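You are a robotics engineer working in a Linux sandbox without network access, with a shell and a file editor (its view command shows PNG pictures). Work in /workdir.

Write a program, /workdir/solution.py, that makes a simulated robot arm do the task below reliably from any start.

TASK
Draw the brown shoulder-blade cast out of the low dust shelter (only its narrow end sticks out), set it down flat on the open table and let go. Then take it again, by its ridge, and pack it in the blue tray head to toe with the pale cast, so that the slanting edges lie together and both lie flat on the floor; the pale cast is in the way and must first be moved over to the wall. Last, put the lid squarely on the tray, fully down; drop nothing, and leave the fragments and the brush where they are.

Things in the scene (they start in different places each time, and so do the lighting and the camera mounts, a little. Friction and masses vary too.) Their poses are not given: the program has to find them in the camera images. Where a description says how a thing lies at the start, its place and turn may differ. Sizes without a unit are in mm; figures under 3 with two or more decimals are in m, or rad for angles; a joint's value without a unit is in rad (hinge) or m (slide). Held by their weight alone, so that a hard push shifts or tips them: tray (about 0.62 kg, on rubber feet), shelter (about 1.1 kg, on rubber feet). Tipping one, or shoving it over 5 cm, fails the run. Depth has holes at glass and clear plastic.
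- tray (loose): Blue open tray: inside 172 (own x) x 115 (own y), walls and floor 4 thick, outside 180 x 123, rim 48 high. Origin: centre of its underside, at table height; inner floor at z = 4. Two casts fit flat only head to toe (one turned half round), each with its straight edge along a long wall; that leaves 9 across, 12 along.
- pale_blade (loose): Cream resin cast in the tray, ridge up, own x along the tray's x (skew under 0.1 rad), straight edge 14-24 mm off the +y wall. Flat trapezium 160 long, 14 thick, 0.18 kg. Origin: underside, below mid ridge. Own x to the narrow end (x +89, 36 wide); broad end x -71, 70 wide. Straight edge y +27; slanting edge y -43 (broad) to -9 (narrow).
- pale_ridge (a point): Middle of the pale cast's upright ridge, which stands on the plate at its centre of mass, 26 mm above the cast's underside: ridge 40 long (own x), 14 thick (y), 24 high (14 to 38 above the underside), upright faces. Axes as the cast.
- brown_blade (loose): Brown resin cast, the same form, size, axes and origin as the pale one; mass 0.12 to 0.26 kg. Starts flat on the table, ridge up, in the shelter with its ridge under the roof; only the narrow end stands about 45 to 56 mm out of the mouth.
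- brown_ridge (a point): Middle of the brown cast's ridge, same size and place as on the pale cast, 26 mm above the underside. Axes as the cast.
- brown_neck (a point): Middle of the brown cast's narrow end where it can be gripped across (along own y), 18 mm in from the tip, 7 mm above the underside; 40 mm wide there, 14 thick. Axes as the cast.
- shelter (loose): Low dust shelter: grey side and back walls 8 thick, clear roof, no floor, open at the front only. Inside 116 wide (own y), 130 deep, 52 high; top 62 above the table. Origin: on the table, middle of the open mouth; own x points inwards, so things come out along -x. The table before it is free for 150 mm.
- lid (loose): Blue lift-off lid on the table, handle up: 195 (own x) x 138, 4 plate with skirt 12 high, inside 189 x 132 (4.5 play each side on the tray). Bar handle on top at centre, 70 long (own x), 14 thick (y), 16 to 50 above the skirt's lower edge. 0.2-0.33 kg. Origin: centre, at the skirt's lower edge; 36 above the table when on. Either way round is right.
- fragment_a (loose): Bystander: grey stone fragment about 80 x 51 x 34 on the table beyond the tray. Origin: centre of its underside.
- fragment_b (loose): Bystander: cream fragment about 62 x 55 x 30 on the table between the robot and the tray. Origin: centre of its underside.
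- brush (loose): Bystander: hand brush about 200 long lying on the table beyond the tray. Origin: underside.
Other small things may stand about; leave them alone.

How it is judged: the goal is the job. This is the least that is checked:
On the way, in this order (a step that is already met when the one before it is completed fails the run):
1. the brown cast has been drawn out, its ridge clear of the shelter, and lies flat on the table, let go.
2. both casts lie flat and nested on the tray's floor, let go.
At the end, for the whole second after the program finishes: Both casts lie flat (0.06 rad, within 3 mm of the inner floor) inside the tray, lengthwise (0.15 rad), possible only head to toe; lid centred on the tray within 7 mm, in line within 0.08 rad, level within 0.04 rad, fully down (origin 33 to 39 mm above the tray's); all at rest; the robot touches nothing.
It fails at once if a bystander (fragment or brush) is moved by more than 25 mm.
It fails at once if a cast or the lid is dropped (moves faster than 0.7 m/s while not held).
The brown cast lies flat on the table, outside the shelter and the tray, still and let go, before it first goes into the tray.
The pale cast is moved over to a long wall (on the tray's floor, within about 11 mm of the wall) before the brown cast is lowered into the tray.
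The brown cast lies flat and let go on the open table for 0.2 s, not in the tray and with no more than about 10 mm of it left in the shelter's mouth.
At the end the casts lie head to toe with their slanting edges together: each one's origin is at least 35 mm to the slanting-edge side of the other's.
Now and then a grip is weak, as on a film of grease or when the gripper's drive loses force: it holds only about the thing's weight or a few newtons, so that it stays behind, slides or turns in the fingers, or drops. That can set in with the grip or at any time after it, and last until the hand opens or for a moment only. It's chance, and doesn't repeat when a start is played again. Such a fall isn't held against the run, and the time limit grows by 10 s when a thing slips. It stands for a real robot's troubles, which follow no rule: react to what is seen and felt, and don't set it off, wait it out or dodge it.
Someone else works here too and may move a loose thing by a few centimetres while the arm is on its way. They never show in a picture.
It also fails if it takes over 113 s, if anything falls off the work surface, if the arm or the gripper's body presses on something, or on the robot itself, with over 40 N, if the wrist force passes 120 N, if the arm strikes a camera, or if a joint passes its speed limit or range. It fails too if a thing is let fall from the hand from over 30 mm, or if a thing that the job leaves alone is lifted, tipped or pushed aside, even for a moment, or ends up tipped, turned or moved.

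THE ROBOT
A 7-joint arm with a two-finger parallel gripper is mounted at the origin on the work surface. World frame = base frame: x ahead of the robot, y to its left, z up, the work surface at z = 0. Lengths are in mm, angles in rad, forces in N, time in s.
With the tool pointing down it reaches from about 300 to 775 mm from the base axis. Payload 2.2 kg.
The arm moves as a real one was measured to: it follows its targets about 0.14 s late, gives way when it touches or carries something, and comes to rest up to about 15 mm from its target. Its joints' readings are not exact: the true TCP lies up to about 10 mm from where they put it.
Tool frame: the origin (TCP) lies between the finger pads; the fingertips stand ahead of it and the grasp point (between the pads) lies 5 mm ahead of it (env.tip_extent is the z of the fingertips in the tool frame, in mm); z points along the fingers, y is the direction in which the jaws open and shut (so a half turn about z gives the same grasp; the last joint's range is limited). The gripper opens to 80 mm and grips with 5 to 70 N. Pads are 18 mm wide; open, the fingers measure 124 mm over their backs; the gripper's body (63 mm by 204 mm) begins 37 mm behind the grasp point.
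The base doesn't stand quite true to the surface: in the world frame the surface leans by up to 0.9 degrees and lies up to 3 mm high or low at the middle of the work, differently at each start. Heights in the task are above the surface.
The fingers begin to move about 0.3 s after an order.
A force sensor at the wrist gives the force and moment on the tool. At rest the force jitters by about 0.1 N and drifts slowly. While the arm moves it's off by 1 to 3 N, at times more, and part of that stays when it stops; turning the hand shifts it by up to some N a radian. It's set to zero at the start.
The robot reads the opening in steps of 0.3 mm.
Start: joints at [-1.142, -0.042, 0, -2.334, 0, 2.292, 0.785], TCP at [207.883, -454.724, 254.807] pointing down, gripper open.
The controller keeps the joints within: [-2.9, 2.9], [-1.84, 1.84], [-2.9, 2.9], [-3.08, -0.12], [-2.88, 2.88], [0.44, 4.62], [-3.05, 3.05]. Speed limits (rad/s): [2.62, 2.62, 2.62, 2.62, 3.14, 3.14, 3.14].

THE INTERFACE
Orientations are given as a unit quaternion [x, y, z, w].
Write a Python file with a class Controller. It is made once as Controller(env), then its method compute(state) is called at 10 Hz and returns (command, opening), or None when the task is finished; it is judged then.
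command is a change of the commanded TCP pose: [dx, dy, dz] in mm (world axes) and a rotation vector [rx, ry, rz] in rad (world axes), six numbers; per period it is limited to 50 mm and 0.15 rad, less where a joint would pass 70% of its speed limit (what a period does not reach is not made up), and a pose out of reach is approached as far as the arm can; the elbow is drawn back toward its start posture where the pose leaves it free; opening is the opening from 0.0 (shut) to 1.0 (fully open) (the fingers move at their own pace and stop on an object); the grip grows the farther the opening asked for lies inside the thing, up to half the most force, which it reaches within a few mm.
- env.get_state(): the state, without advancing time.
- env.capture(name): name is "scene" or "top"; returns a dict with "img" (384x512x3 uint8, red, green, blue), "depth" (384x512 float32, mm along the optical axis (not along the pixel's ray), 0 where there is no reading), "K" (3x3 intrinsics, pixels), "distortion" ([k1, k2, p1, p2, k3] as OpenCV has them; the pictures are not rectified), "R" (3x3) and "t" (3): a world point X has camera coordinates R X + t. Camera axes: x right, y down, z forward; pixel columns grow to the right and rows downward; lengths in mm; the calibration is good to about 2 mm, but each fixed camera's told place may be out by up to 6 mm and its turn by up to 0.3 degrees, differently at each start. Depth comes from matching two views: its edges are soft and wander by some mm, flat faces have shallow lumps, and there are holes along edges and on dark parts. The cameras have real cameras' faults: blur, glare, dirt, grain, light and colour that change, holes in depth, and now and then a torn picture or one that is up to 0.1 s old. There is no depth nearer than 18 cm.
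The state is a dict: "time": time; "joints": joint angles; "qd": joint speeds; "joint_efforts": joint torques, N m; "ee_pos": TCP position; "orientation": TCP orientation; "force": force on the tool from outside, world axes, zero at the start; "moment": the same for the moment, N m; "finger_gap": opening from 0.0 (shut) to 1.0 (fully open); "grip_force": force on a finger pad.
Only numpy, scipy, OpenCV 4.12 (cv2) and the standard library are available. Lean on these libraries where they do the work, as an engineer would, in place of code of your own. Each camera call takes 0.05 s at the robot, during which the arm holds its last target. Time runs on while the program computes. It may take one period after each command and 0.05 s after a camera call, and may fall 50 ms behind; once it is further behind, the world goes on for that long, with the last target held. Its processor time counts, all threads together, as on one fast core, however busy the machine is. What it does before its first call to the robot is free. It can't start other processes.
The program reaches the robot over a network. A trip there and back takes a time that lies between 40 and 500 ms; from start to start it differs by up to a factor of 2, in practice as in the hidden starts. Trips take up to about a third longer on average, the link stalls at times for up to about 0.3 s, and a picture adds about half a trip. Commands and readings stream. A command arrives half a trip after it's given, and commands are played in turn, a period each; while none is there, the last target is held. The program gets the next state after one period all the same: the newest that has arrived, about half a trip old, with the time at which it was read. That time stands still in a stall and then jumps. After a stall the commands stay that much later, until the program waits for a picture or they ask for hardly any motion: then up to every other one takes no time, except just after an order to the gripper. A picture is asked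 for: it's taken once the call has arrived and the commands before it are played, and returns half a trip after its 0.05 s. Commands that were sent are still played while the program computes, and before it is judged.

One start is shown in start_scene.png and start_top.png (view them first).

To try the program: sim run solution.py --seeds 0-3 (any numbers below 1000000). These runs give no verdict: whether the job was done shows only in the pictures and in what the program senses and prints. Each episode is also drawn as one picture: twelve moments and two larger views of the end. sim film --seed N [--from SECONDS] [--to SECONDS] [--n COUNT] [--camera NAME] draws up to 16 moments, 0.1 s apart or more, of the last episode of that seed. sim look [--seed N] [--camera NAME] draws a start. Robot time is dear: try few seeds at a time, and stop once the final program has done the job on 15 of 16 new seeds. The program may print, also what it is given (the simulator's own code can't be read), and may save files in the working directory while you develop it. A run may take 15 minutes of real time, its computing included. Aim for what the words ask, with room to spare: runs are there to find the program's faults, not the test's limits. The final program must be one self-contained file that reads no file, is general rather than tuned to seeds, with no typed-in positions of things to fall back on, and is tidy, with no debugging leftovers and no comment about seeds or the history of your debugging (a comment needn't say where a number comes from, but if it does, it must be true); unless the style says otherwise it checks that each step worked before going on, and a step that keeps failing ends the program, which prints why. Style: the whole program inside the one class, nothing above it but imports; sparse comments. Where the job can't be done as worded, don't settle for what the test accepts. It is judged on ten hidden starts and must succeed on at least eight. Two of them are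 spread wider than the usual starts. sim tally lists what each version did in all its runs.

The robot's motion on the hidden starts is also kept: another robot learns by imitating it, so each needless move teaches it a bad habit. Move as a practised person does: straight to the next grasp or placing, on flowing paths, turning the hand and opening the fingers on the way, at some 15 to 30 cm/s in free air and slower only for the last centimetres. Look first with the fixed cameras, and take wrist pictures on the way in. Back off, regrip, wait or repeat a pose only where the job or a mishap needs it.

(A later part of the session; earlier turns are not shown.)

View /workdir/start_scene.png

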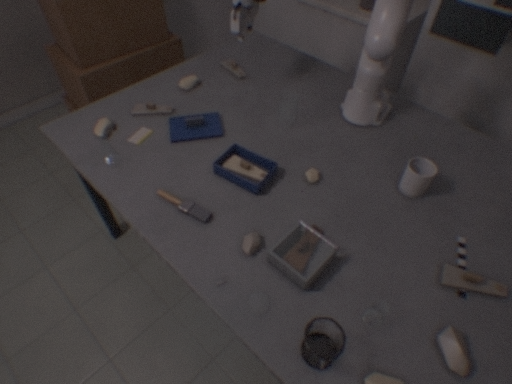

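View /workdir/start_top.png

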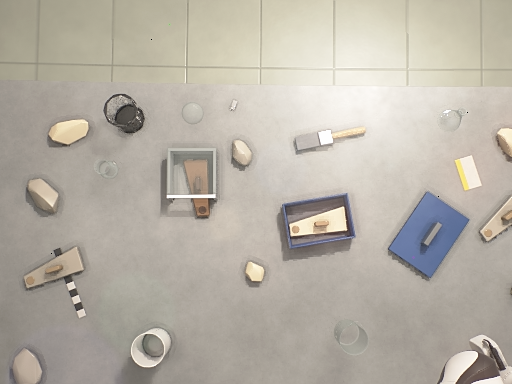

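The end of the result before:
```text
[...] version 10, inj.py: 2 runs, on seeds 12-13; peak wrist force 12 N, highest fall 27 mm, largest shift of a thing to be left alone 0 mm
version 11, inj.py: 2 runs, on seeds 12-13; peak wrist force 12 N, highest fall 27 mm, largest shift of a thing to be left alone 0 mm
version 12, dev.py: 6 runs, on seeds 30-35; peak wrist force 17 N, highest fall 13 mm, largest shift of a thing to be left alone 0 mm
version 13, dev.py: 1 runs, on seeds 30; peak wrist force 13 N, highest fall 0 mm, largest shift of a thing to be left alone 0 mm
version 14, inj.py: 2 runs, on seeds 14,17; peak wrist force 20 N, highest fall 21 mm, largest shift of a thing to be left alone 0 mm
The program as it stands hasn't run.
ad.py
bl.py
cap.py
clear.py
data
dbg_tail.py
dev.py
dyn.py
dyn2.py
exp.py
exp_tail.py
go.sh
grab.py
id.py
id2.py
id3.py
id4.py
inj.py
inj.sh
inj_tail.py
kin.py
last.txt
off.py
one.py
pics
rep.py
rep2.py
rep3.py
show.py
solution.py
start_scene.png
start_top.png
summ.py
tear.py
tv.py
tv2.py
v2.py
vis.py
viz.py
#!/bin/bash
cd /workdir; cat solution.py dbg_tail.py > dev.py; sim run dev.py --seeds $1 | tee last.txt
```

```bash
cd /workdir && sed -n 315,560p solution.py
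```

```bash
cd /workdir && sed -n 560,755p solution.py
```

```text
    def hand_yaw(self, yaw, xy, yaw_to=None):
        """The nearer of the two equal grips that also leaves the last joint room at the tray."""
        def cost(option):
            turn = self.wrap(self.things["tray"].pose[2] - yaw, np.pi) if yaw_to is None else self.wrap(yaw_to - yaw)
            ends = (option, xy), (option + turn, self.things["tray"].pose)
            twist = max(abs(a - np.arctan2(p[1], p[0]) - np.pi / 4) for a, p in ends)
            return abs(option - self.goal[3]) + 20 * max(twist - 2.55, 0)
        return min(self.goal[3] + self.wrap(yaw - self.goal[3], np.pi) + np.pi * np.arange(-1, 2), key=cost)

    def neck_pose(self, z):
        brown = self.things["brown"].pose
        tip = -self.local(self.things["shelter"].pose, self.place(brown, [89, 9]))[0]
        back = np.clip(tip - 31, 13, 22)
        neck = self.place(brown, [89 - back, 9 - back * self.TAPER / 2])
        tilt = np.clip((39 - tip + back) / 55, 0.15, 0.55)  # keeps the hand's body off the roof
        return self.aim([*neck, brown[2] + self.TAPER / 2], z, tilt)

    def grasp_pose(self, name):
        thing = self.things[name]
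        near_side = far_side = 15
        wall = 1
        if name != "lid" and self.in_tray(name) and thing.z < 20:
            y = self.local(self.things["tray"].pose, thing.pose[:2])[1]
            wall = np.sign(y * np.cos(thing.pose[2] - self.things["tray"].pose[2]))
            near_side, far_side = np.clip((self.INSIDE[1] - abs(y) - 25) / 2, 3, 10), 10
        lean = np.clip(thing.lean, -0.45, 0.45)  # any more and the hand's body would come down on the tray
        point = self.leaning(thing.lean) @ [0, wall * (near_side - far_side) / 2, self.GRIP_HEIGHT[name] + 7]
        point -= 7 * self.leaning(lean)[:, 2]
        tilt, roll = lean * [-1, 1] * np.cos(self.flip)
        pose = [*self.place(thing.pose, point[:2]), thing.pose[2]]
        return self.aim(pose, thing.z + point[2], tilt, roll), 14 + near_side + far_side

    def slot(self):
        """The brown cast's place in the tray, and a pose a little farther from the wall to pass the rim at."""
        tray = self.things["tray"].pose
        pose = lambda gap: np.r_[self.place(tray, [9, 27 + gap - self.INSIDE[1]]), tray[2] + np.pi]
        gap = np.clip(0.45 * self.slant_gap(pose(0)), 1.5, 3.5)
        return pose(gap), pose(gap + 3.5)

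    def clearance_map(self, outlines, points):
        """Distance to the nearest obstacle, as a function of table points."""
        centre = self.things["shelter"].pose[:2] - 400
        free = np.ones((400, 400), np.uint8)
        for outline in outlines:
            cv2.fillConvexPoly(free, np.int32(np.round((outline - centre) / 2)), 0)
        cells = np.int32((points - centre) / 2).clip(0, 399)
        free[cells[:, 1], cells[:, 0]] = 0
        distance = 2 * (cv2.distanceTransform(free, cv2.DIST_L2, 3) - cv2.distanceTransform(1 - free, cv2.DIST_L2, 3))
        return lambda xy: self.sample(distance, (xy - centre) / 2)

    def plan_draw(self, neck):
        """The shortest clear way out: (dx, dy, turn) against progress, the lift, and if it starts over the tray."""
        shelter, tray, lid, brown = (self.things[n].pose for n in ("shelter", "tray", "lid", "brown"))
        boxes = [self.place(tray, self.SHAPES["tray"][0]), self.place(lid, self.SHAPES["lid"][0])]
        walls = [self.place(shelter, self.BOX * [69, 4] + [69, y]) for y in (-62, 62)]
        low = self.clearance_map(boxes + walls, self.clutter[:, :2])
        high = self.clearance_map([boxes[0]], self.clutter[self.clutter[:, 2] > 36, :2])
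        tall = self.clearance_map([], self.clutter[self.clutter[:, 2] > 52, :2])
        rim = lambda box: np.vstack([np.linspace(a, b, 7)[:-1] for a, b in zip(box, np.roll(box, -1, 0))])
        cast = self.local(neck, self.place(brown, rim(self.CAST)))
        fingers = np.vstack([self.BOX * [11, 46], [[0, 46], [0, -46]]])
        body = rim(self.BOX * [24, 104] + [-9, 0])
        outward = self.turn(shelter[2])

        def path(u, out, side, turn, late):
            u = np.asarray(u)[..., None]
            return np.concatenate([np.concatenate([-out * u, side * u ** late], -1) @ outward.T, turn * u ** late], -1)

        def spread(poses, points):
            z = poses[..., :1] + 1j * poses[..., 1:2] + np.exp(1j * poses[..., 2:]) * (points @ [1, 1j])
            return np.stack([z.real, z.imag], -1)

        options = []
        for side, turn, late in itertools.product(np.arange(-140, 141, 20), np.arange(-8, 9) / 10, (1, 1.6, 2.5)):
            if abs(side + 150 * turn) < 65:
                end = neck + path(1., 0, side, turn, late)
                options.append((self.local(shelter, self.place(end, cast))[:, 0].max() + 14, side, turn, late))
        poses = neck + np.array([path(np.linspace(0.1, 1, 10), *option) for option in options])
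        out, side, turn, _ = np.array(options).T
        cost = np.hypot(out, side) + 60 * abs(turn)
        cost += 30 * np.maximum(9 - low(spread(poses, cast)).min(2), 0).mean(1)
        cost += 30 * np.maximum(9 - low(spread(poses, fingers)).min(2), 0).mean(1)
        cost += 20 * np.maximum(-low(spread(poses, cast)).min((1, 2)), 0)
        over = high(spread(poses, body)).min(2)
        cost += 12 * np.maximum(10 - over[:, -1], 0) + 3 * np.maximum(340 - np.hypot(*poses[:, -1, :2].T), 0)
        cost += 10 * np.maximum(24 - tall(spread(poses, body)).min((1, 2)), 0)
        best = np.argmin(cost)
        on_rim = high(spread(neck[None], body)).min() < -4
        return (lambda u: path(u, *options[best])), (11 if over[best].min() < 10 else 5), on_rim

    # ---- motion ----

    @staticmethod
    def ease(u):
        u = np.clip(u, 0, 1)
        return u * u * (3 - 2 * u)

    def gap(self):
        return 80 * self.state["finger_gap"]

    def tick(self):
        yield
        if self.held:
            self.carry.append(self.over_table(self.hand()))
            if self.gap() < self.least_gap:
                raise self.Mishap(f"the {self.held} one slipped from the fingers")
        if np.linalg.norm(self.state["force"]) > 32:
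            raise self.Mishap("the hand ran into something")

    def settle(self, ticks, within=1.):
        for _ in range(ticks):
            if np.linalg.norm((self.hand() - self.goal)[:3]) < within:
                break
            yield from self.tick()

    def leg(self, change, speed=SPEED, accel=ACCEL):
        """The time a move takes, and its progress against time: soft ramps with a cruise between."""
        distance = max(np.linalg.norm(change[:3]), 260 * np.linalg.norm(change[3:]), 4)
        ramp = min(np.sqrt(1.5 * distance / accel), 1.5 * speed / accel)
        cruise = max(distance / speed, ramp)

        def run_up(t):
            u = np.clip(t / ramp, 0, 1)
            return ramp * u ** 3 * (1 - u / 2) + max(t - ramp, 0)
        return cruise + ramp, lambda t: (run_up(t) - run_up(t - cruise)) / cruise

    def times(self, span):
        return np.arange(1, span / self.DT + 0.5) * self.DT

    def glide(self, *stops, speed=SPEED, accel=ACCEL, opening=None):
        """Moves through the stops; each leg begins before the one ahead of it has ended."""
        origin = self.goal.copy()
        changes = np.diff([origin, *stops], axis=0)
        spans, legs = zip(*(self.leg(change, speed, accel) for change in changes))
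        starts = np.r_[0, np.cumsum(spans[:-1] - 0.52 * np.minimum(spans[:-1], spans[1:]))]
        for t in self.times(starts[-1] + spans[-1]):
            self.goal = origin + [leg(t - start) for leg, start in zip(legs, starts)] @ changes
            if opening and t > starts[-1] + 0.1:
                self.opening = opening
            yield from self.tick()
        self.goal = np.array(stops[-1])

    def travel(self, target, opening=None):
        up = np.r_[self.goal[:2], target[2] + 10 * (not self.near(target, 80)), self.goal[3:]]
        yield from self.glide(*[up][:int(up[2] > self.goal[2] + 15)], target, opening=opening)

    def descend(self, target, slow=0., entry=0., beyond=0., speed=140, aside=(0, 0), press=3.5, free=None):
        """Lines up above `entry`, creeps below `slow`; returns the height over the target at a touch, else None."""
        start = self.goal.copy()
        free = self.state["force"][2] if free is None else free
        change = (target - start) * [1, 1, 0, 1, 1, 1] + [*aside, 0, 0, 0, 0]
        span, progress = self.leg(change, accel=350)
        height, rate, t, waited, touch = start[2] - target[2], 0, 0, 0, None
        while touch is None and waited <= (self.lag if beyond > 3 else 0):
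            t += self.DT
            rate = min(rate + 0.7 * self.ACCEL * self.DT, speed,
                       np.sqrt(self.CREEP ** 2 + 0.6 * self.ACCEL * max(height - slow - rate * self.DT / 2, 0)))
            if entry and t < span:
                rate = min(rate, max(height - entry, 0) / (span + self.DT - t))
            height = max(height - rate * self.DT * (self.fresh or rate > 2 * self.CREEP), -beyond)
            waited += height == -beyond and t >= span
            self.goal = start + progress(t) * change
            self.goal[:2] -= np.multiply(aside, self.ease((38 - height) / 20))
            self.goal[2] = target[2] + height
            self.servo[2] = False
            yield from self.tick()
            if self.state["force"][2] - free > press + (rate > 50):
                self.goal[2] = self.hand()[2]
                touch = self.goal[2] - target[2]
                for goal in self.trail:
                    goal[2] = self.goal[2]
        self.servo[2] = True
        return touch

    def grip(self, name, least, most):
        self.opening, before = 0, self.gap()
        for _ in range(22):
            yield from self.tick()
            force, still = self.state["grip_force"], self.fresh and abs(self.gap() - before) < 0.4
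            before = self.gap()
            self.servo[:] = force < 5
            if self.gap() < most and (still or force > 25):
                break
        self.servo[:] = True
        if not least < self.gap() < most:
            raise self.Mishap(f"the fingers closed to {self.gap():.0f} mm on the {name} one")
        self.held, self.least_gap = name, least - 3
        self.things[name].support = 0
        self.carry, self.taken_at = [self.over_table(self.hand())], self.things[name].pose

    def release(self, opening, *check):
        """Opens the fingers, and looks at the named things while they move."""
        self.held, self.opening = None, opening
        self.servo[:] = False
        yield
        if check:
            yield from self.look(check[-1], also=check[:-1], calibrate=False)
        for _ in range(15):
            if self.gap() > min(opening - 2, 78) or (self.state["grip_force"] < 0.5 and self.gap() > opening - 9):
                break
            yield
        self.servo[:] = True

    # ---- following the goal ----

    def start_servo(self):
        self.goal = self.hand()
        self.trail = deque([self.goal.copy() for _ in range(12)], 12)
        self.trims = deque([np.zeros(6)] * 12, 12)
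        self.drift = np.zeros(6)  # makes up for orders that the arm's controller cut short
        self.lag = 4.5
        self.servo = np.ones(6, bool)
        self.sliding = -self.SAG / self.FRICTION
        self.wanted = self.ordered = self.to_robot(self.goal)

    def hand(self):
        turn = Rotation.from_quat(self.state["orientation"])
        tip = self.state["ee_pos"] + turn.apply([0, 0, self.env.tip_extent])
        yaw, pitch, roll = (self.lean.inv() * turn).as_euler("ZYX")
        yaw = self.goal[3] + self.wrap(yaw - self.goal[3])
        return np.r_[self.lean.inv().apply(tip - self.MIDDLE) + self.MIDDLE, yaw, -pitch, self.wrap(roll - np.pi)]

    @staticmethod
    def hand_turn(pose):
        return Rotation.from_euler("ZYX", [pose[3], -pose[4], np.pi + pose[5]])

    def to_robot(self, pose):
        turn = self.lean * self.hand_turn(pose)
        return self.lean.apply(pose[:3] - self.MIDDLE) + self.MIDDLE - turn.apply([0, 0, self.env.tip_extent]), turn

    def jacobian(self):
        turn, point, axes, points = np.eye(3), np.zeros(3), [], []
        for (a, d, quarter), q in zip(self.LINKS, self.state["joints"]):
            point = point + a * turn[:, 0]
            turn = turn @ Rotation.from_euler("XZ", [quarter * np.pi / 2, q]).as_matrix()
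            point = point + d * turn[:, 2]
            axes.append(turn[:, 2])
            points.append(point)
        return np.c_[np.cross(axes, self.state["ee_pos"] - np.array(points)) / 1000, axes].T

    def correction(self):
        """Compares the hand with the goal of `lag` periods ago, on the axes that have come to rest."""
        trail = np.array(self.trail)[::-1]
        lags = np.arange(2, 10, 0.1)
        errors = np.array([np.interp(lags, np.arange(len(trail)) + 1, axis) for axis in trail.T]).T - self.hand()
        misfit = np.linalg.norm(errors * self.SCALE, axis=1)
```

```text
        misfit = np.linalg.norm(errors * self.SCALE, axis=1)
        if misfit[[0, -1]].min() > misfit.min() + 12:
            self.lag += 0.3 * (lags[np.argmin(misfit)] - self.lag)
        back = int(self.lag + 1.5)
        moved = np.ptp(trail[:back + 1], axis=0) * self.SCALE
        if np.linalg.norm(moved) > 16 * back:
            return -0.15 * self.trims[-1]
        still = np.repeat([np.hypot(*moved[:2]), moved[2], np.linalg.norm(moved[3:])], [2, 1, 3]) < 5
        error = errors[np.argmin(misfit + 100 * (abs(lags - self.lag) > 1))] - (self.trims[-1] - self.trims[-back])
        error -= np.clip(error, -0.3 / self.SCALE, 0.3 / self.SCALE)
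        return 0.35 * error * still * self.servo

    def steer(self):
        """Trims out the error that is left, and leads each joint by the dead band of its friction."""
        trim = self.trims[-1] + self.correction() if self.fresh else self.trims[-1]
        self.trims.append(np.clip(trim, -8 / self.SCALE, 8 / self.SCALE))
        self.drift = np.clip(self.drift + trim - self.trims[-1], -40 / self.SCALE, 40 / self.SCALE)
        self.trail.append(self.goal.copy())

        point, turn = self.to_robot(self.goal + self.trims[-1] + self.drift)
        step = np.r_[(point - self.wanted[0]) / 1000, (turn * self.wanted[1].inv()).as_rotvec()]
        self.wanted = point, turn
        jac = self.jacobian()
        inverse = np.linalg.pinv(jac)
        elbow = (np.eye(7) - inverse @ jac) @ self.state["qd"] * self.DT
        self.sliding = np.clip(self.sliding + (inverse @ step + elbow) / 0.002, -1, 1)
        stiffness = jac.T @ self.TOOL_STIFFNESS @ jac + self.JOINT_STIFFNESS
        lead = jac @ np.linalg.solve(stiffness, self.FRICTION * self.sliding + self.SAG)

        shift = point + 1000 * lead[:3] - self.ordered[0]
        spin = (Rotation.from_rotvec(lead[3:]) * turn * self.ordered[1].inv()).as_rotvec()
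        effort = abs(inverse @ np.r_[shift / 1000, spin]) / (0.62 * self.DT * self.JOINT_SPEED)
        excess = max(1, effort.max(), np.linalg.norm(shift) / 48, np.linalg.norm(spin) / 0.145)
        shift, spin = shift / excess, spin / excess
        self.ordered = self.ordered[0] + shift, Rotation.from_rotvec(spin) * self.ordered[1]
        return np.r_[shift, spin]

    # ---- plane geometry ----

    @staticmethod
    def turn(yaw):
        c, s = np.cos(yaw), np.sin(yaw)
        return np.array([[c, -s], [s, c]])

    @staticmethod
    def wrap(angle, period=2 * np.pi):
        return (angle + period / 2) % period - period / 2

    @staticmethod
    def leaning(lean):
        return Rotation.from_euler("YX", lean).as_matrix()

    def place(self, pose, xy):
        return pose[:2] + np.asarray(xy, float) @ self.turn(pose[2]).T

    def local(self, pose, xy):
        return (np.asarray(xy, float) - pose[:2]) @ self.turn(pose[2])

    def carried(self, pose, before, after):
        return np.r_[self.place(after, self.local(before, pose[:2])), pose[2] + after[2] - before[2]]

    # ---- pictures ----

    def level_camera(self, shot):
        h, w = shot["depth"].shape
        grid = np.mgrid[:h, :w][::-1].transpose(1, 2, 0).astype(np.float32)
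        rays = cv2.undistortPoints(grid.reshape(-1, 1, 2), shot["K"], shot["distortion"]).reshape(h, w, 2)
        rays = np.dstack([rays, np.ones((h, w), np.float32)])
        cloud = (rays[::2, ::2] * shot["depth"][::2, ::2, None] - shot["t"]) @ shot["R"] - self.MIDDLE
        table = (abs(cloud) < [230, 520, 28]).all(2)
        plane = self.fit_plane(cloud[table])
        lean = Rotation.from_rotvec([plane[1], -plane[0], 0]).as_matrix()
        eye = (-shot["R"].T @ shot["t"] - self.MIDDLE - [0, 0, plane[2]]) @ lean + self.MIDDLE
        return SimpleNamespace(K=shot["K"], dist=shot["distortion"], R=shot["R"] @ lean, eye=eye,
                               rays=rays, plane=plane, table=table)

    @staticmethod
    def fit_plane(points):
        basis, keep = np.c_[points[:, :2], np.ones(len(points))], np.ones(len(points), bool)
        for _ in range(5):
            plane = np.linalg.lstsq(basis[keep], points[keep, 2], rcond=None)[0]
            rest = points[:, 2] - basis @ plane
            keep = abs(rest) <= 2.3 * rest[keep].std() + 0.1
        return plane

    def view(self, name):
        shot = self.env.capture(name)
        self.state = self.env.get_state()
        if name not in self.cams:
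            self.cams[name] = self.level_camera(shot)
        cam, depth = self.cams[name], shot["depth"]
        height = (cam.rays @ cam.R[:, 2].astype(np.float32)) * depth + np.float32(cam.eye[2])
        height = cv2.medianBlur(np.where(depth > 0, height, 0), 3)
        hole = cv2.medianBlur((depth == 0).astype(np.uint8), 3)
        bare = cam.table & (abs(height[::2, ::2]) < 8)
        img = shot["img"].astype(np.float32)
        img /= np.maximum(np.median(img[::2, ::2][bare], axis=0), 1)
        light = img @ np.float32([0.3, 0.5, 0.2])
        tint = cv2.GaussianBlur((img[..., 0] - img[..., 2]) / (light + 0.3), (0, 0), 0.6)
        light = cv2.GaussianBlur(np.sqrt(light), (0, 0), 0.6)
        channels = dict(blue=np.maximum(-tint, 0), warm=np.maximum(tint, -0.15), dark=-light,
                        cream=light + 0.5 * tint.clip(-0.5, 0.3), hole=cv2.GaussianBlur(hole.astype(np.float32), (0, 0), 1))
        return SimpleNamespace(cam=cam, height=height, hole=hole, channels=channels,
                               weight=1 if name == "top" else 0.3)

    @staticmethod
    def project(cam, points):
        p = (points - cam.eye) @ cam.R.T
        xy = p[..., :2] / p[..., 2:]
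        r2 = (xy ** 2).sum(-1, keepdims=True)
        xy = xy * (1 + r2 * (cam.dist[0] + r2 * (cam.dist[1] + r2 * cam.dist[4])))
        return xy * cam.K.diagonal()[:2] + cam.K[:2, 2]

    @staticmethod
    def unproject(cam, mask, z):
        rays = cam.rays[mask] @ cam.R
        return cam.eye[:2] + rays[:, :2] * (z - cam.eye[2]) / rays[:, 2:]

    @staticmethod
    def sample(image, px):
        flat = px.astype(np.float32).reshape(-1, px.shape[-2], 2)
        return cv2.remap(image, flat, None, cv2.INTER_LINEAR, borderMode=cv2.BORDER_REPLICATE).reshape(px.shape[:-1])

    @staticmethod
    def hidden(view, z):
        above = cv2.dilate((view.height > z).astype(np.uint8), np.ones((3, 3)))
        above |= cv2.dilate(above, np.ones((9, 9))) & view.hole
        return cv2.dilate(above, np.ones((3, 3))).astype(np.float32)

    def silhouette(self, name, pose, z, lean, cam):
        """Points on the outline as the camera sees it, in the thing's own axes, and their outward normals."""
        corners, low, high, _ = self.SHAPES[name]
        eye = self.local(pose, cam.eye[:2])
        points, normals = [], []
        for a, b in zip(corners, np.roll(corners, -1, 0)):
            length = np.linalg.norm(b - a)
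            normal = np.array([b[1] - a[1], a[0] - b[0]]) / length
            xy = np.linspace(a, b, int(length / 4) + 2)[1:-1]
            points.append(np.c_[xy, np.full(len(xy), low if (eye - a) @ normal > 0 else high)])
            normals.append(np.tile(normal, (len(xy), 1)))
        return np.vstack(points) @ self.leaning(lean).T + [0, 0, z], np.vstack(normals)

    def clear_of_walls(self, points, eye):
        """Which points on a cast the camera sees past the walls of the tray and the shelter."""
        def crossing(name, z):
            through = points + (eye - points) * (z - points[:, 2:]) / (eye[2] - points[:, 2:])
            return (self.local(self.things[name].pose, p[:, :2]) for p in (points, through))
        clear = np.ones(len(points), bool)
        if "tray" in self.things:
            foot, top = crossing("tray", self.RIM)
            if (abs(foot.mean(0)) < self.INSIDE).all():
                clear &= (abs(top) < self.INSIDE + 1).all(1) | (points[:, 2] > self.RIM - 6)
        if "shelter" in self.things:
            foot, top = (abs(p - [69, 0]) for p in crossing("shelter", 62))
            covered = (foot < [69, 60]).all(1) | (top < [73, 68]).all(1)
            clear &= ~covered | (top < [58, 56]).all(1) | (points[:, 2] > 40)
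        return clear

    def fit(self, name, views, guess, z=0., lean=(0, 0), reach=9, swing=0.08):
        """Matches the outline to the edges near the guess, coarse to fine."""
        pose = np.array(guess, float)
        _, _, top, channel = self.SHAPES[name]
        masks = [self.hidden(v, max(z + top + 26 + 90 * max(map(abs, lean)), 74)) for v in views]
        for span, step, arc, tick in ((reach, 3, swing, 0.04), (5, 1, 0.03, 0.01), (0.75, 0.25, 0.008, 0.004)):
            line = np.arange(-round(span / step), round(span / step) + 1) * step
            shifts = np.stack(np.meshgrid(line, line), -1).reshape(-1, 2)
            turns = round(arc / tick) if swing else 0
            yaws = pose[2] + np.arange(-turns, turns + 1) * tick
            total = -0.5 * np.log1p(((pose[:2] + shifts - guess[:2]) ** 2).sum(1) / 9)
            total, parts = total - (0.2 if step > 1 else 0.7) * np.log1p(((yaws[:, None] - guess[2]) / 0.015) ** 2), []
            for v, mask in zip(views, masks):
                points, normals = (a[::1 + (span > 20)] for a in self.silhouette(name, pose, z, lean, v.cam))
                world = np.stack([np.c_[self.place([*pose[:2], yaw], points[:, :2]), points[:, 2]] for yaw in yaws])
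                px, mid = self.project(v.cam, world), world[turns]
                jac = np.stack([self.project(v.cam, mid + e) - px[turns] for e in np.eye(3)[:2]], 1)
                across = np.linalg.solve(jac, (normals @ self.turn(pose[2]).T)[..., None])[..., 0]
                across = np.float32(across * (1.3 if step > 1 else 1) / np.linalg.norm(across, axis=1, keepdims=True))
                px = np.float32(px)[:, None] + np.float32(np.tensordot(shifts, jac, (1, 1)))
                seen = 1 - self.sample(mask, px if step > 1 else px[turns, len(shifts) // 2])
                if channel in ("warm", "cream"):
                    seen = seen * self.clear_of_walls(mid, v.cam.eye)
                edge = self.sample(v.channels[channel], px - across) - self.sample(v.channels[channel], px + across)
                seen = np.broadcast_to(seen, edge.shape)
                shown = edge[:, ::4][seen[:, ::4] > 0.5]
                contrast = max(np.percentile(shown, 98 if step > 1 else 80) if shown.size else 0, 0.05)
                total = total + v.weight * (np.tanh(edge / contrast) * seen).sum(-1)
                parts.append((v.weight, points, normals, edge, seen, contrast))
            i, j = np.unravel_index(np.argmax(total), total.shape)
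            pose = np.r_[pose[:2] + shifts[j], yaws[i]]
        hold, good, shown = np.zeros((3, 3)), 0, 1
        for weight, points, normals, edge, seen, contrast in parts:
            matched = weight * seen[i, j] * (edge[i, j] > max(0.25 * contrast, 0.025))
            rows = np.c_[normals, (points[:, 0] * normals[:, 1] - points[:, 1] * normals[:, 0]) / 70]
            hold += rows.T @ (rows * matched[:, None])
            good, shown = good + matched.sum(), shown + weight * seen[i, j].sum()
        # Support counts the matched points that hold the pose in its weakest direction.
```

```bash
cd /workdir && python3 - <<'E'
s=open('solution.py').read()
a="""                        cream=light + 0.5 * tint.clip(-0.5, 0.3), hole=cv2.GaussianBlur(hole.astype(np.float32), (0, 0), 1))
"""
b="""                        cream=light + 0.5 * tint.clip(-0.5, 0.3),
                        hole=cv2.GaussianBlur(hole.astype(np.float32), (0, 0), 1))
"""
assert a in s
open('solution.py','w').write(s.replace(a,b))
E
awk 'length>120' solution.py; sim run solution.py --seeds 100-103
```

```text
seed 100: ran (38.38 s, 0.29 s of it while the program computed)
  peaks (forces smoothed over 0.04 s; joint_speed as a share of its limit): {'wrist_N': 11.81, 'joint_speed': 0.56}
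  printed:
    Done: the casts are nested and the lid is on.
seed 101: ran (41.39 s, 0.46 s of it while the program computed)
  peaks (forces smoothed over 0.04 s; joint_speed as a share of its limit): {'wrist_N': 15.19, 'joint_speed': 0.23}
  printed:
    29.0 s, put_lid_on: the lid one slipped from the fingers
    Done: the casts are nested and the lid is on.
seed 102: ran (37.83 s, 0.33 s of it while the program computed)
  peaks (forces smoothed over 0.04 s; joint_speed as a share of its limit): {'wrist_N': 10.47, 'joint_speed': 0.26}; upsets: ['lid was moved 26 mm at 26.0 s']
  printed:
    Done: the casts are nested and the lid is on.
seed 103: ran (39.86 s, 0.57 s of it while the program computed)
  peaks (forces smoothed over 0.04 s; joint_speed as a share of its limit): {'wrist_N': 17.22, 'joint_speed': 0.47}; upsets: ['lid was moved 18 mm at 27.2 s']
  printed:
    Done: the casts are nested and the lid is on.
seed 100 drawn, picture: /workdir/pics/film_61_100.png
seed 101 drawn, picture: /workdir/pics/film_61_101.png
seed 102 drawn, picture: /workdir/pics/film_61_102.png
seed 103 drawn, picture: /workdir/pics/film_61_103.png
4 run
```

View /workdir/pics/film_61_101.png

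View /workdir/pics/film_61_100.png

View /workdir/pics/film_61_102.png

View /workdir/pics/film_61_103.png

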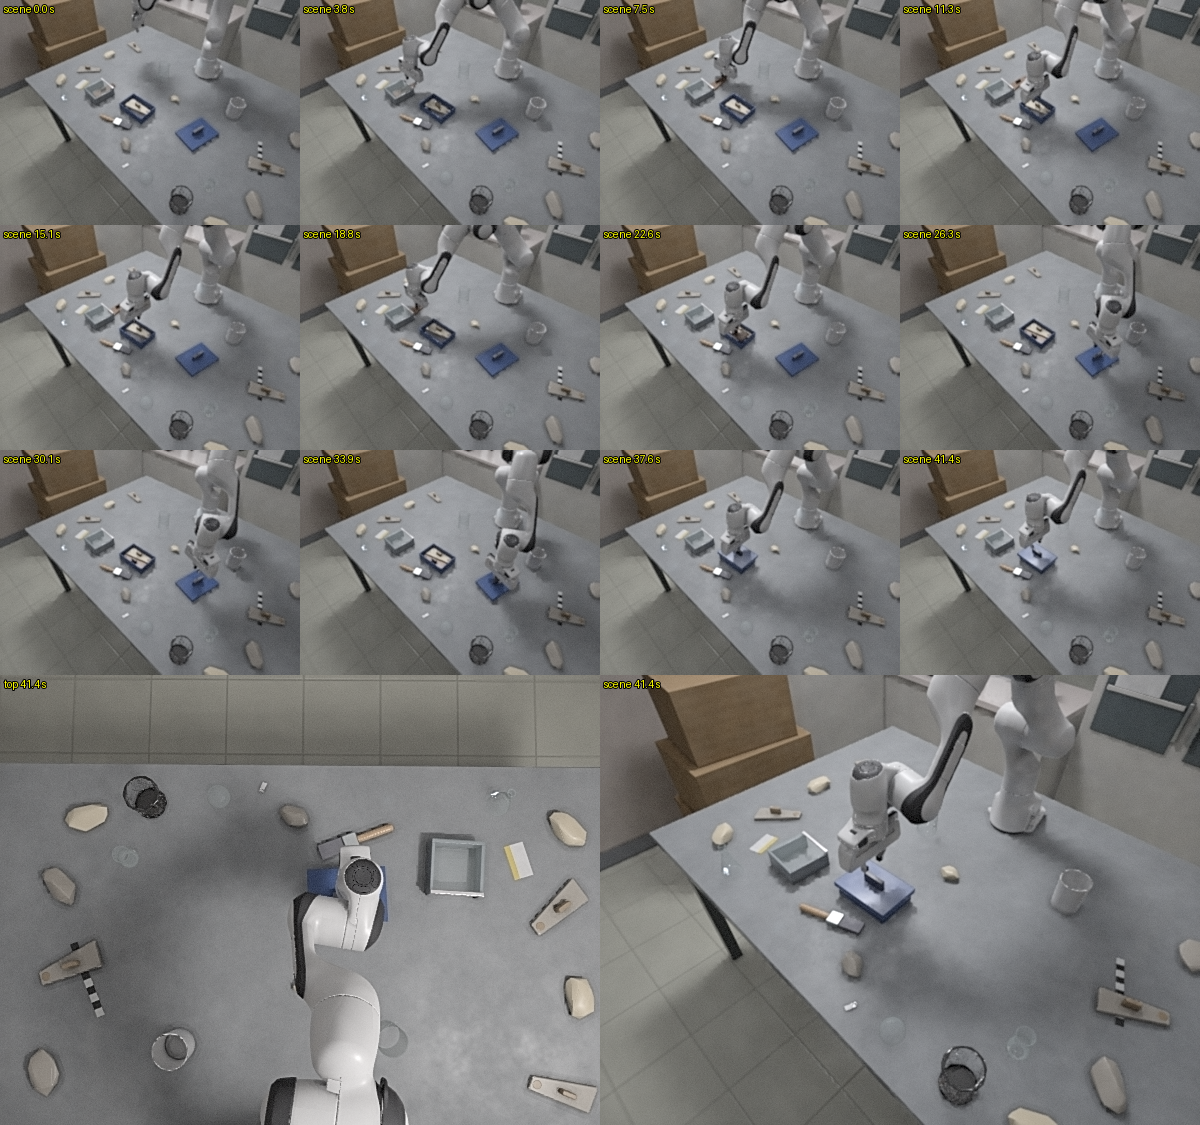

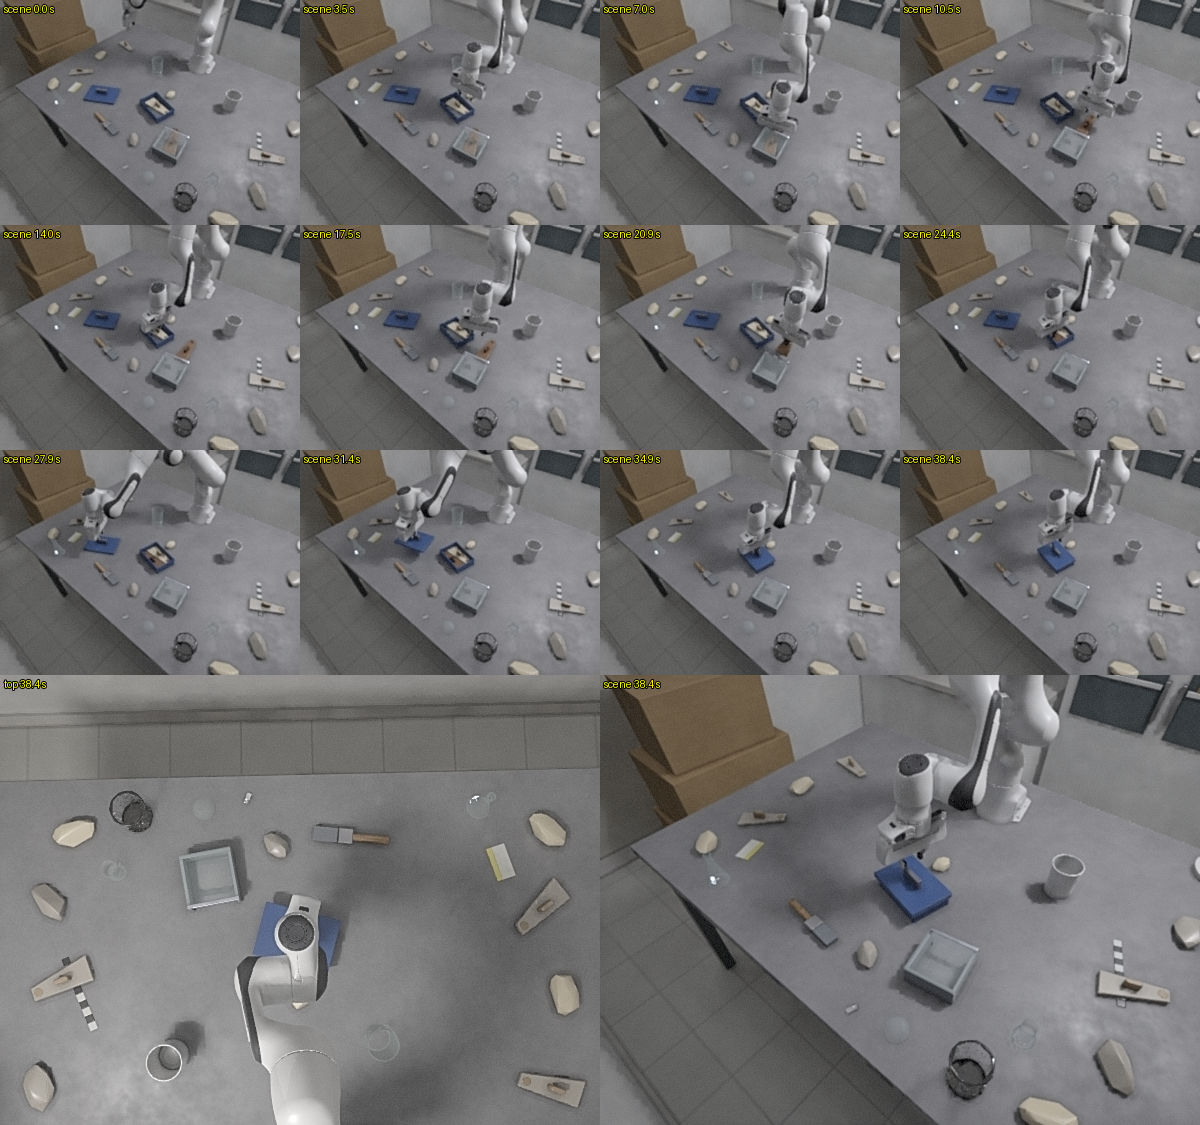

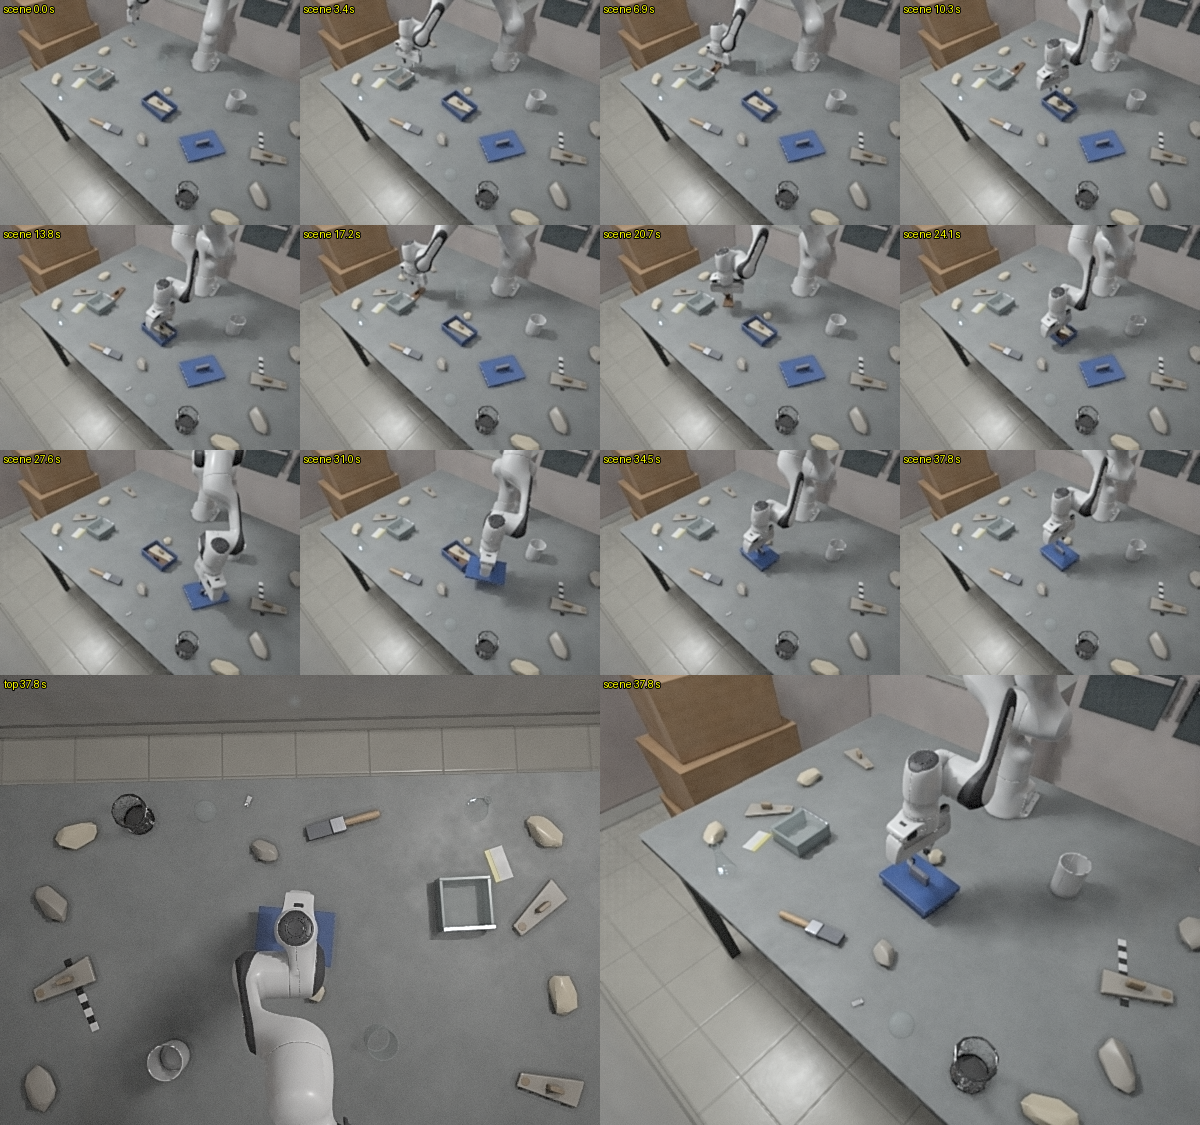

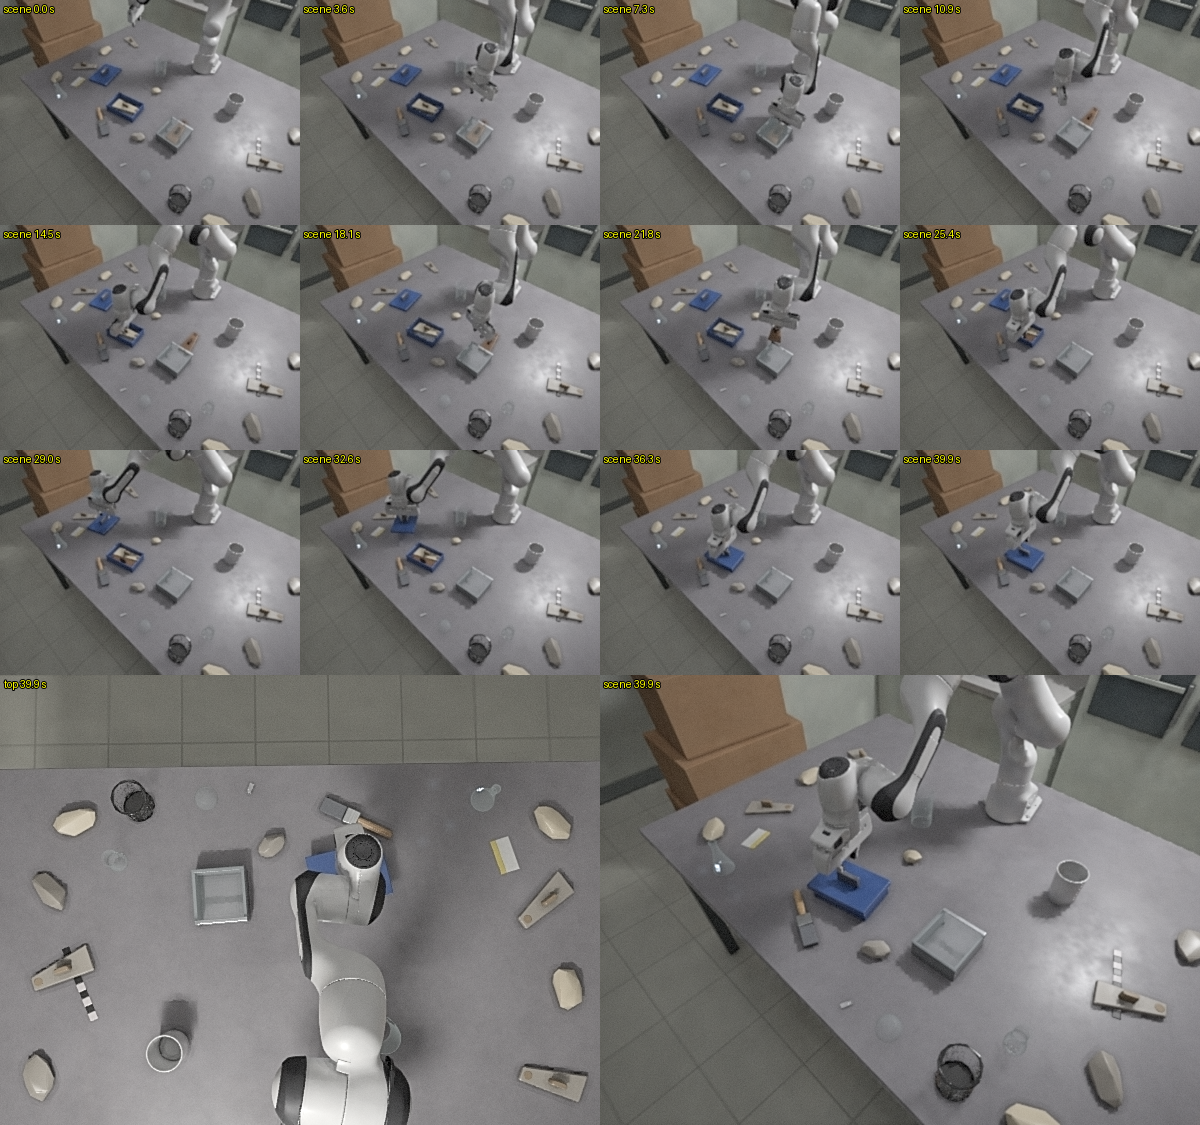

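```bash
cd /workdir && sim film --seed 101 --from 26.5 --to 30 --n 12; sim run solution.py --seeds 104-107
```

```text
picture: /workdir/pics/part_1_101.png
seed 104: ran (35.58 s, 0.24 s of it while the program computed)
  peaks (forces smoothed over 0.04 s; joint_speed as a share of its limit): {'wrist_N': 17.34, 'joint_speed': 0.66}
  printed:
    Done: the casts are nested and the lid is on.
seed 105: ran (38.36 s, 0.43 s of it while the program computed)
  peaks (forces smoothed over 0.04 s; joint_speed as a share of its limit): {'wrist_N': 11.23, 'joint_speed': 0.25}; upsets: ['lid was moved 29 mm at 26.8 s']
  printed:
    Done: the casts are nested and the lid is on.
seed 106: ran (39.12 s, 0.38 s of it while the program computed)
  peaks (forces smoothed over 0.04 s; joint_speed as a share of its limit): {'wrist_N': 14.84, 'joint_speed': 0.5}
  printed:
    Done: the casts are nested and the lid is on.
seed 107: ran (36.63 s, 0.2 s of it while the program computed)
  peaks (forces smoothed over 0.04 s; joint_speed as a share of its limit): {'wrist_N': 11.19, 'joint_speed': 0.27}
  printed:
    Done: the casts are nested and the lid is on.
seed 104 drawn, picture: /workdir/pics/film_65_104.png
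seed 105 drawn, picture: /workdir/pics/film_65_105.png
seed 106 drawn, picture: /workdir/pics/film_65_106.png
seed 107 drawn, picture: /workdir/pics/film_65_107.png
4 run
```

View /workdir/pics/part_1_101.png

```bash
cd /workdir && python3 - <<'E'
import cv2, numpy as np
rows=[]
for s in range(104,108):
    im=cv2.imread(f'pics/film_65_{s}.png')
    rows.append(np.hstack([cv2.resize(im[0:225,0:300],(600,450)), cv2.resize(im[450:675,0:300],(600,450)), im[675:,600:]]))
cv2.imwrite('pics/a.png',np.vstack(rows))
E
```

View /workdir/pics/a.png

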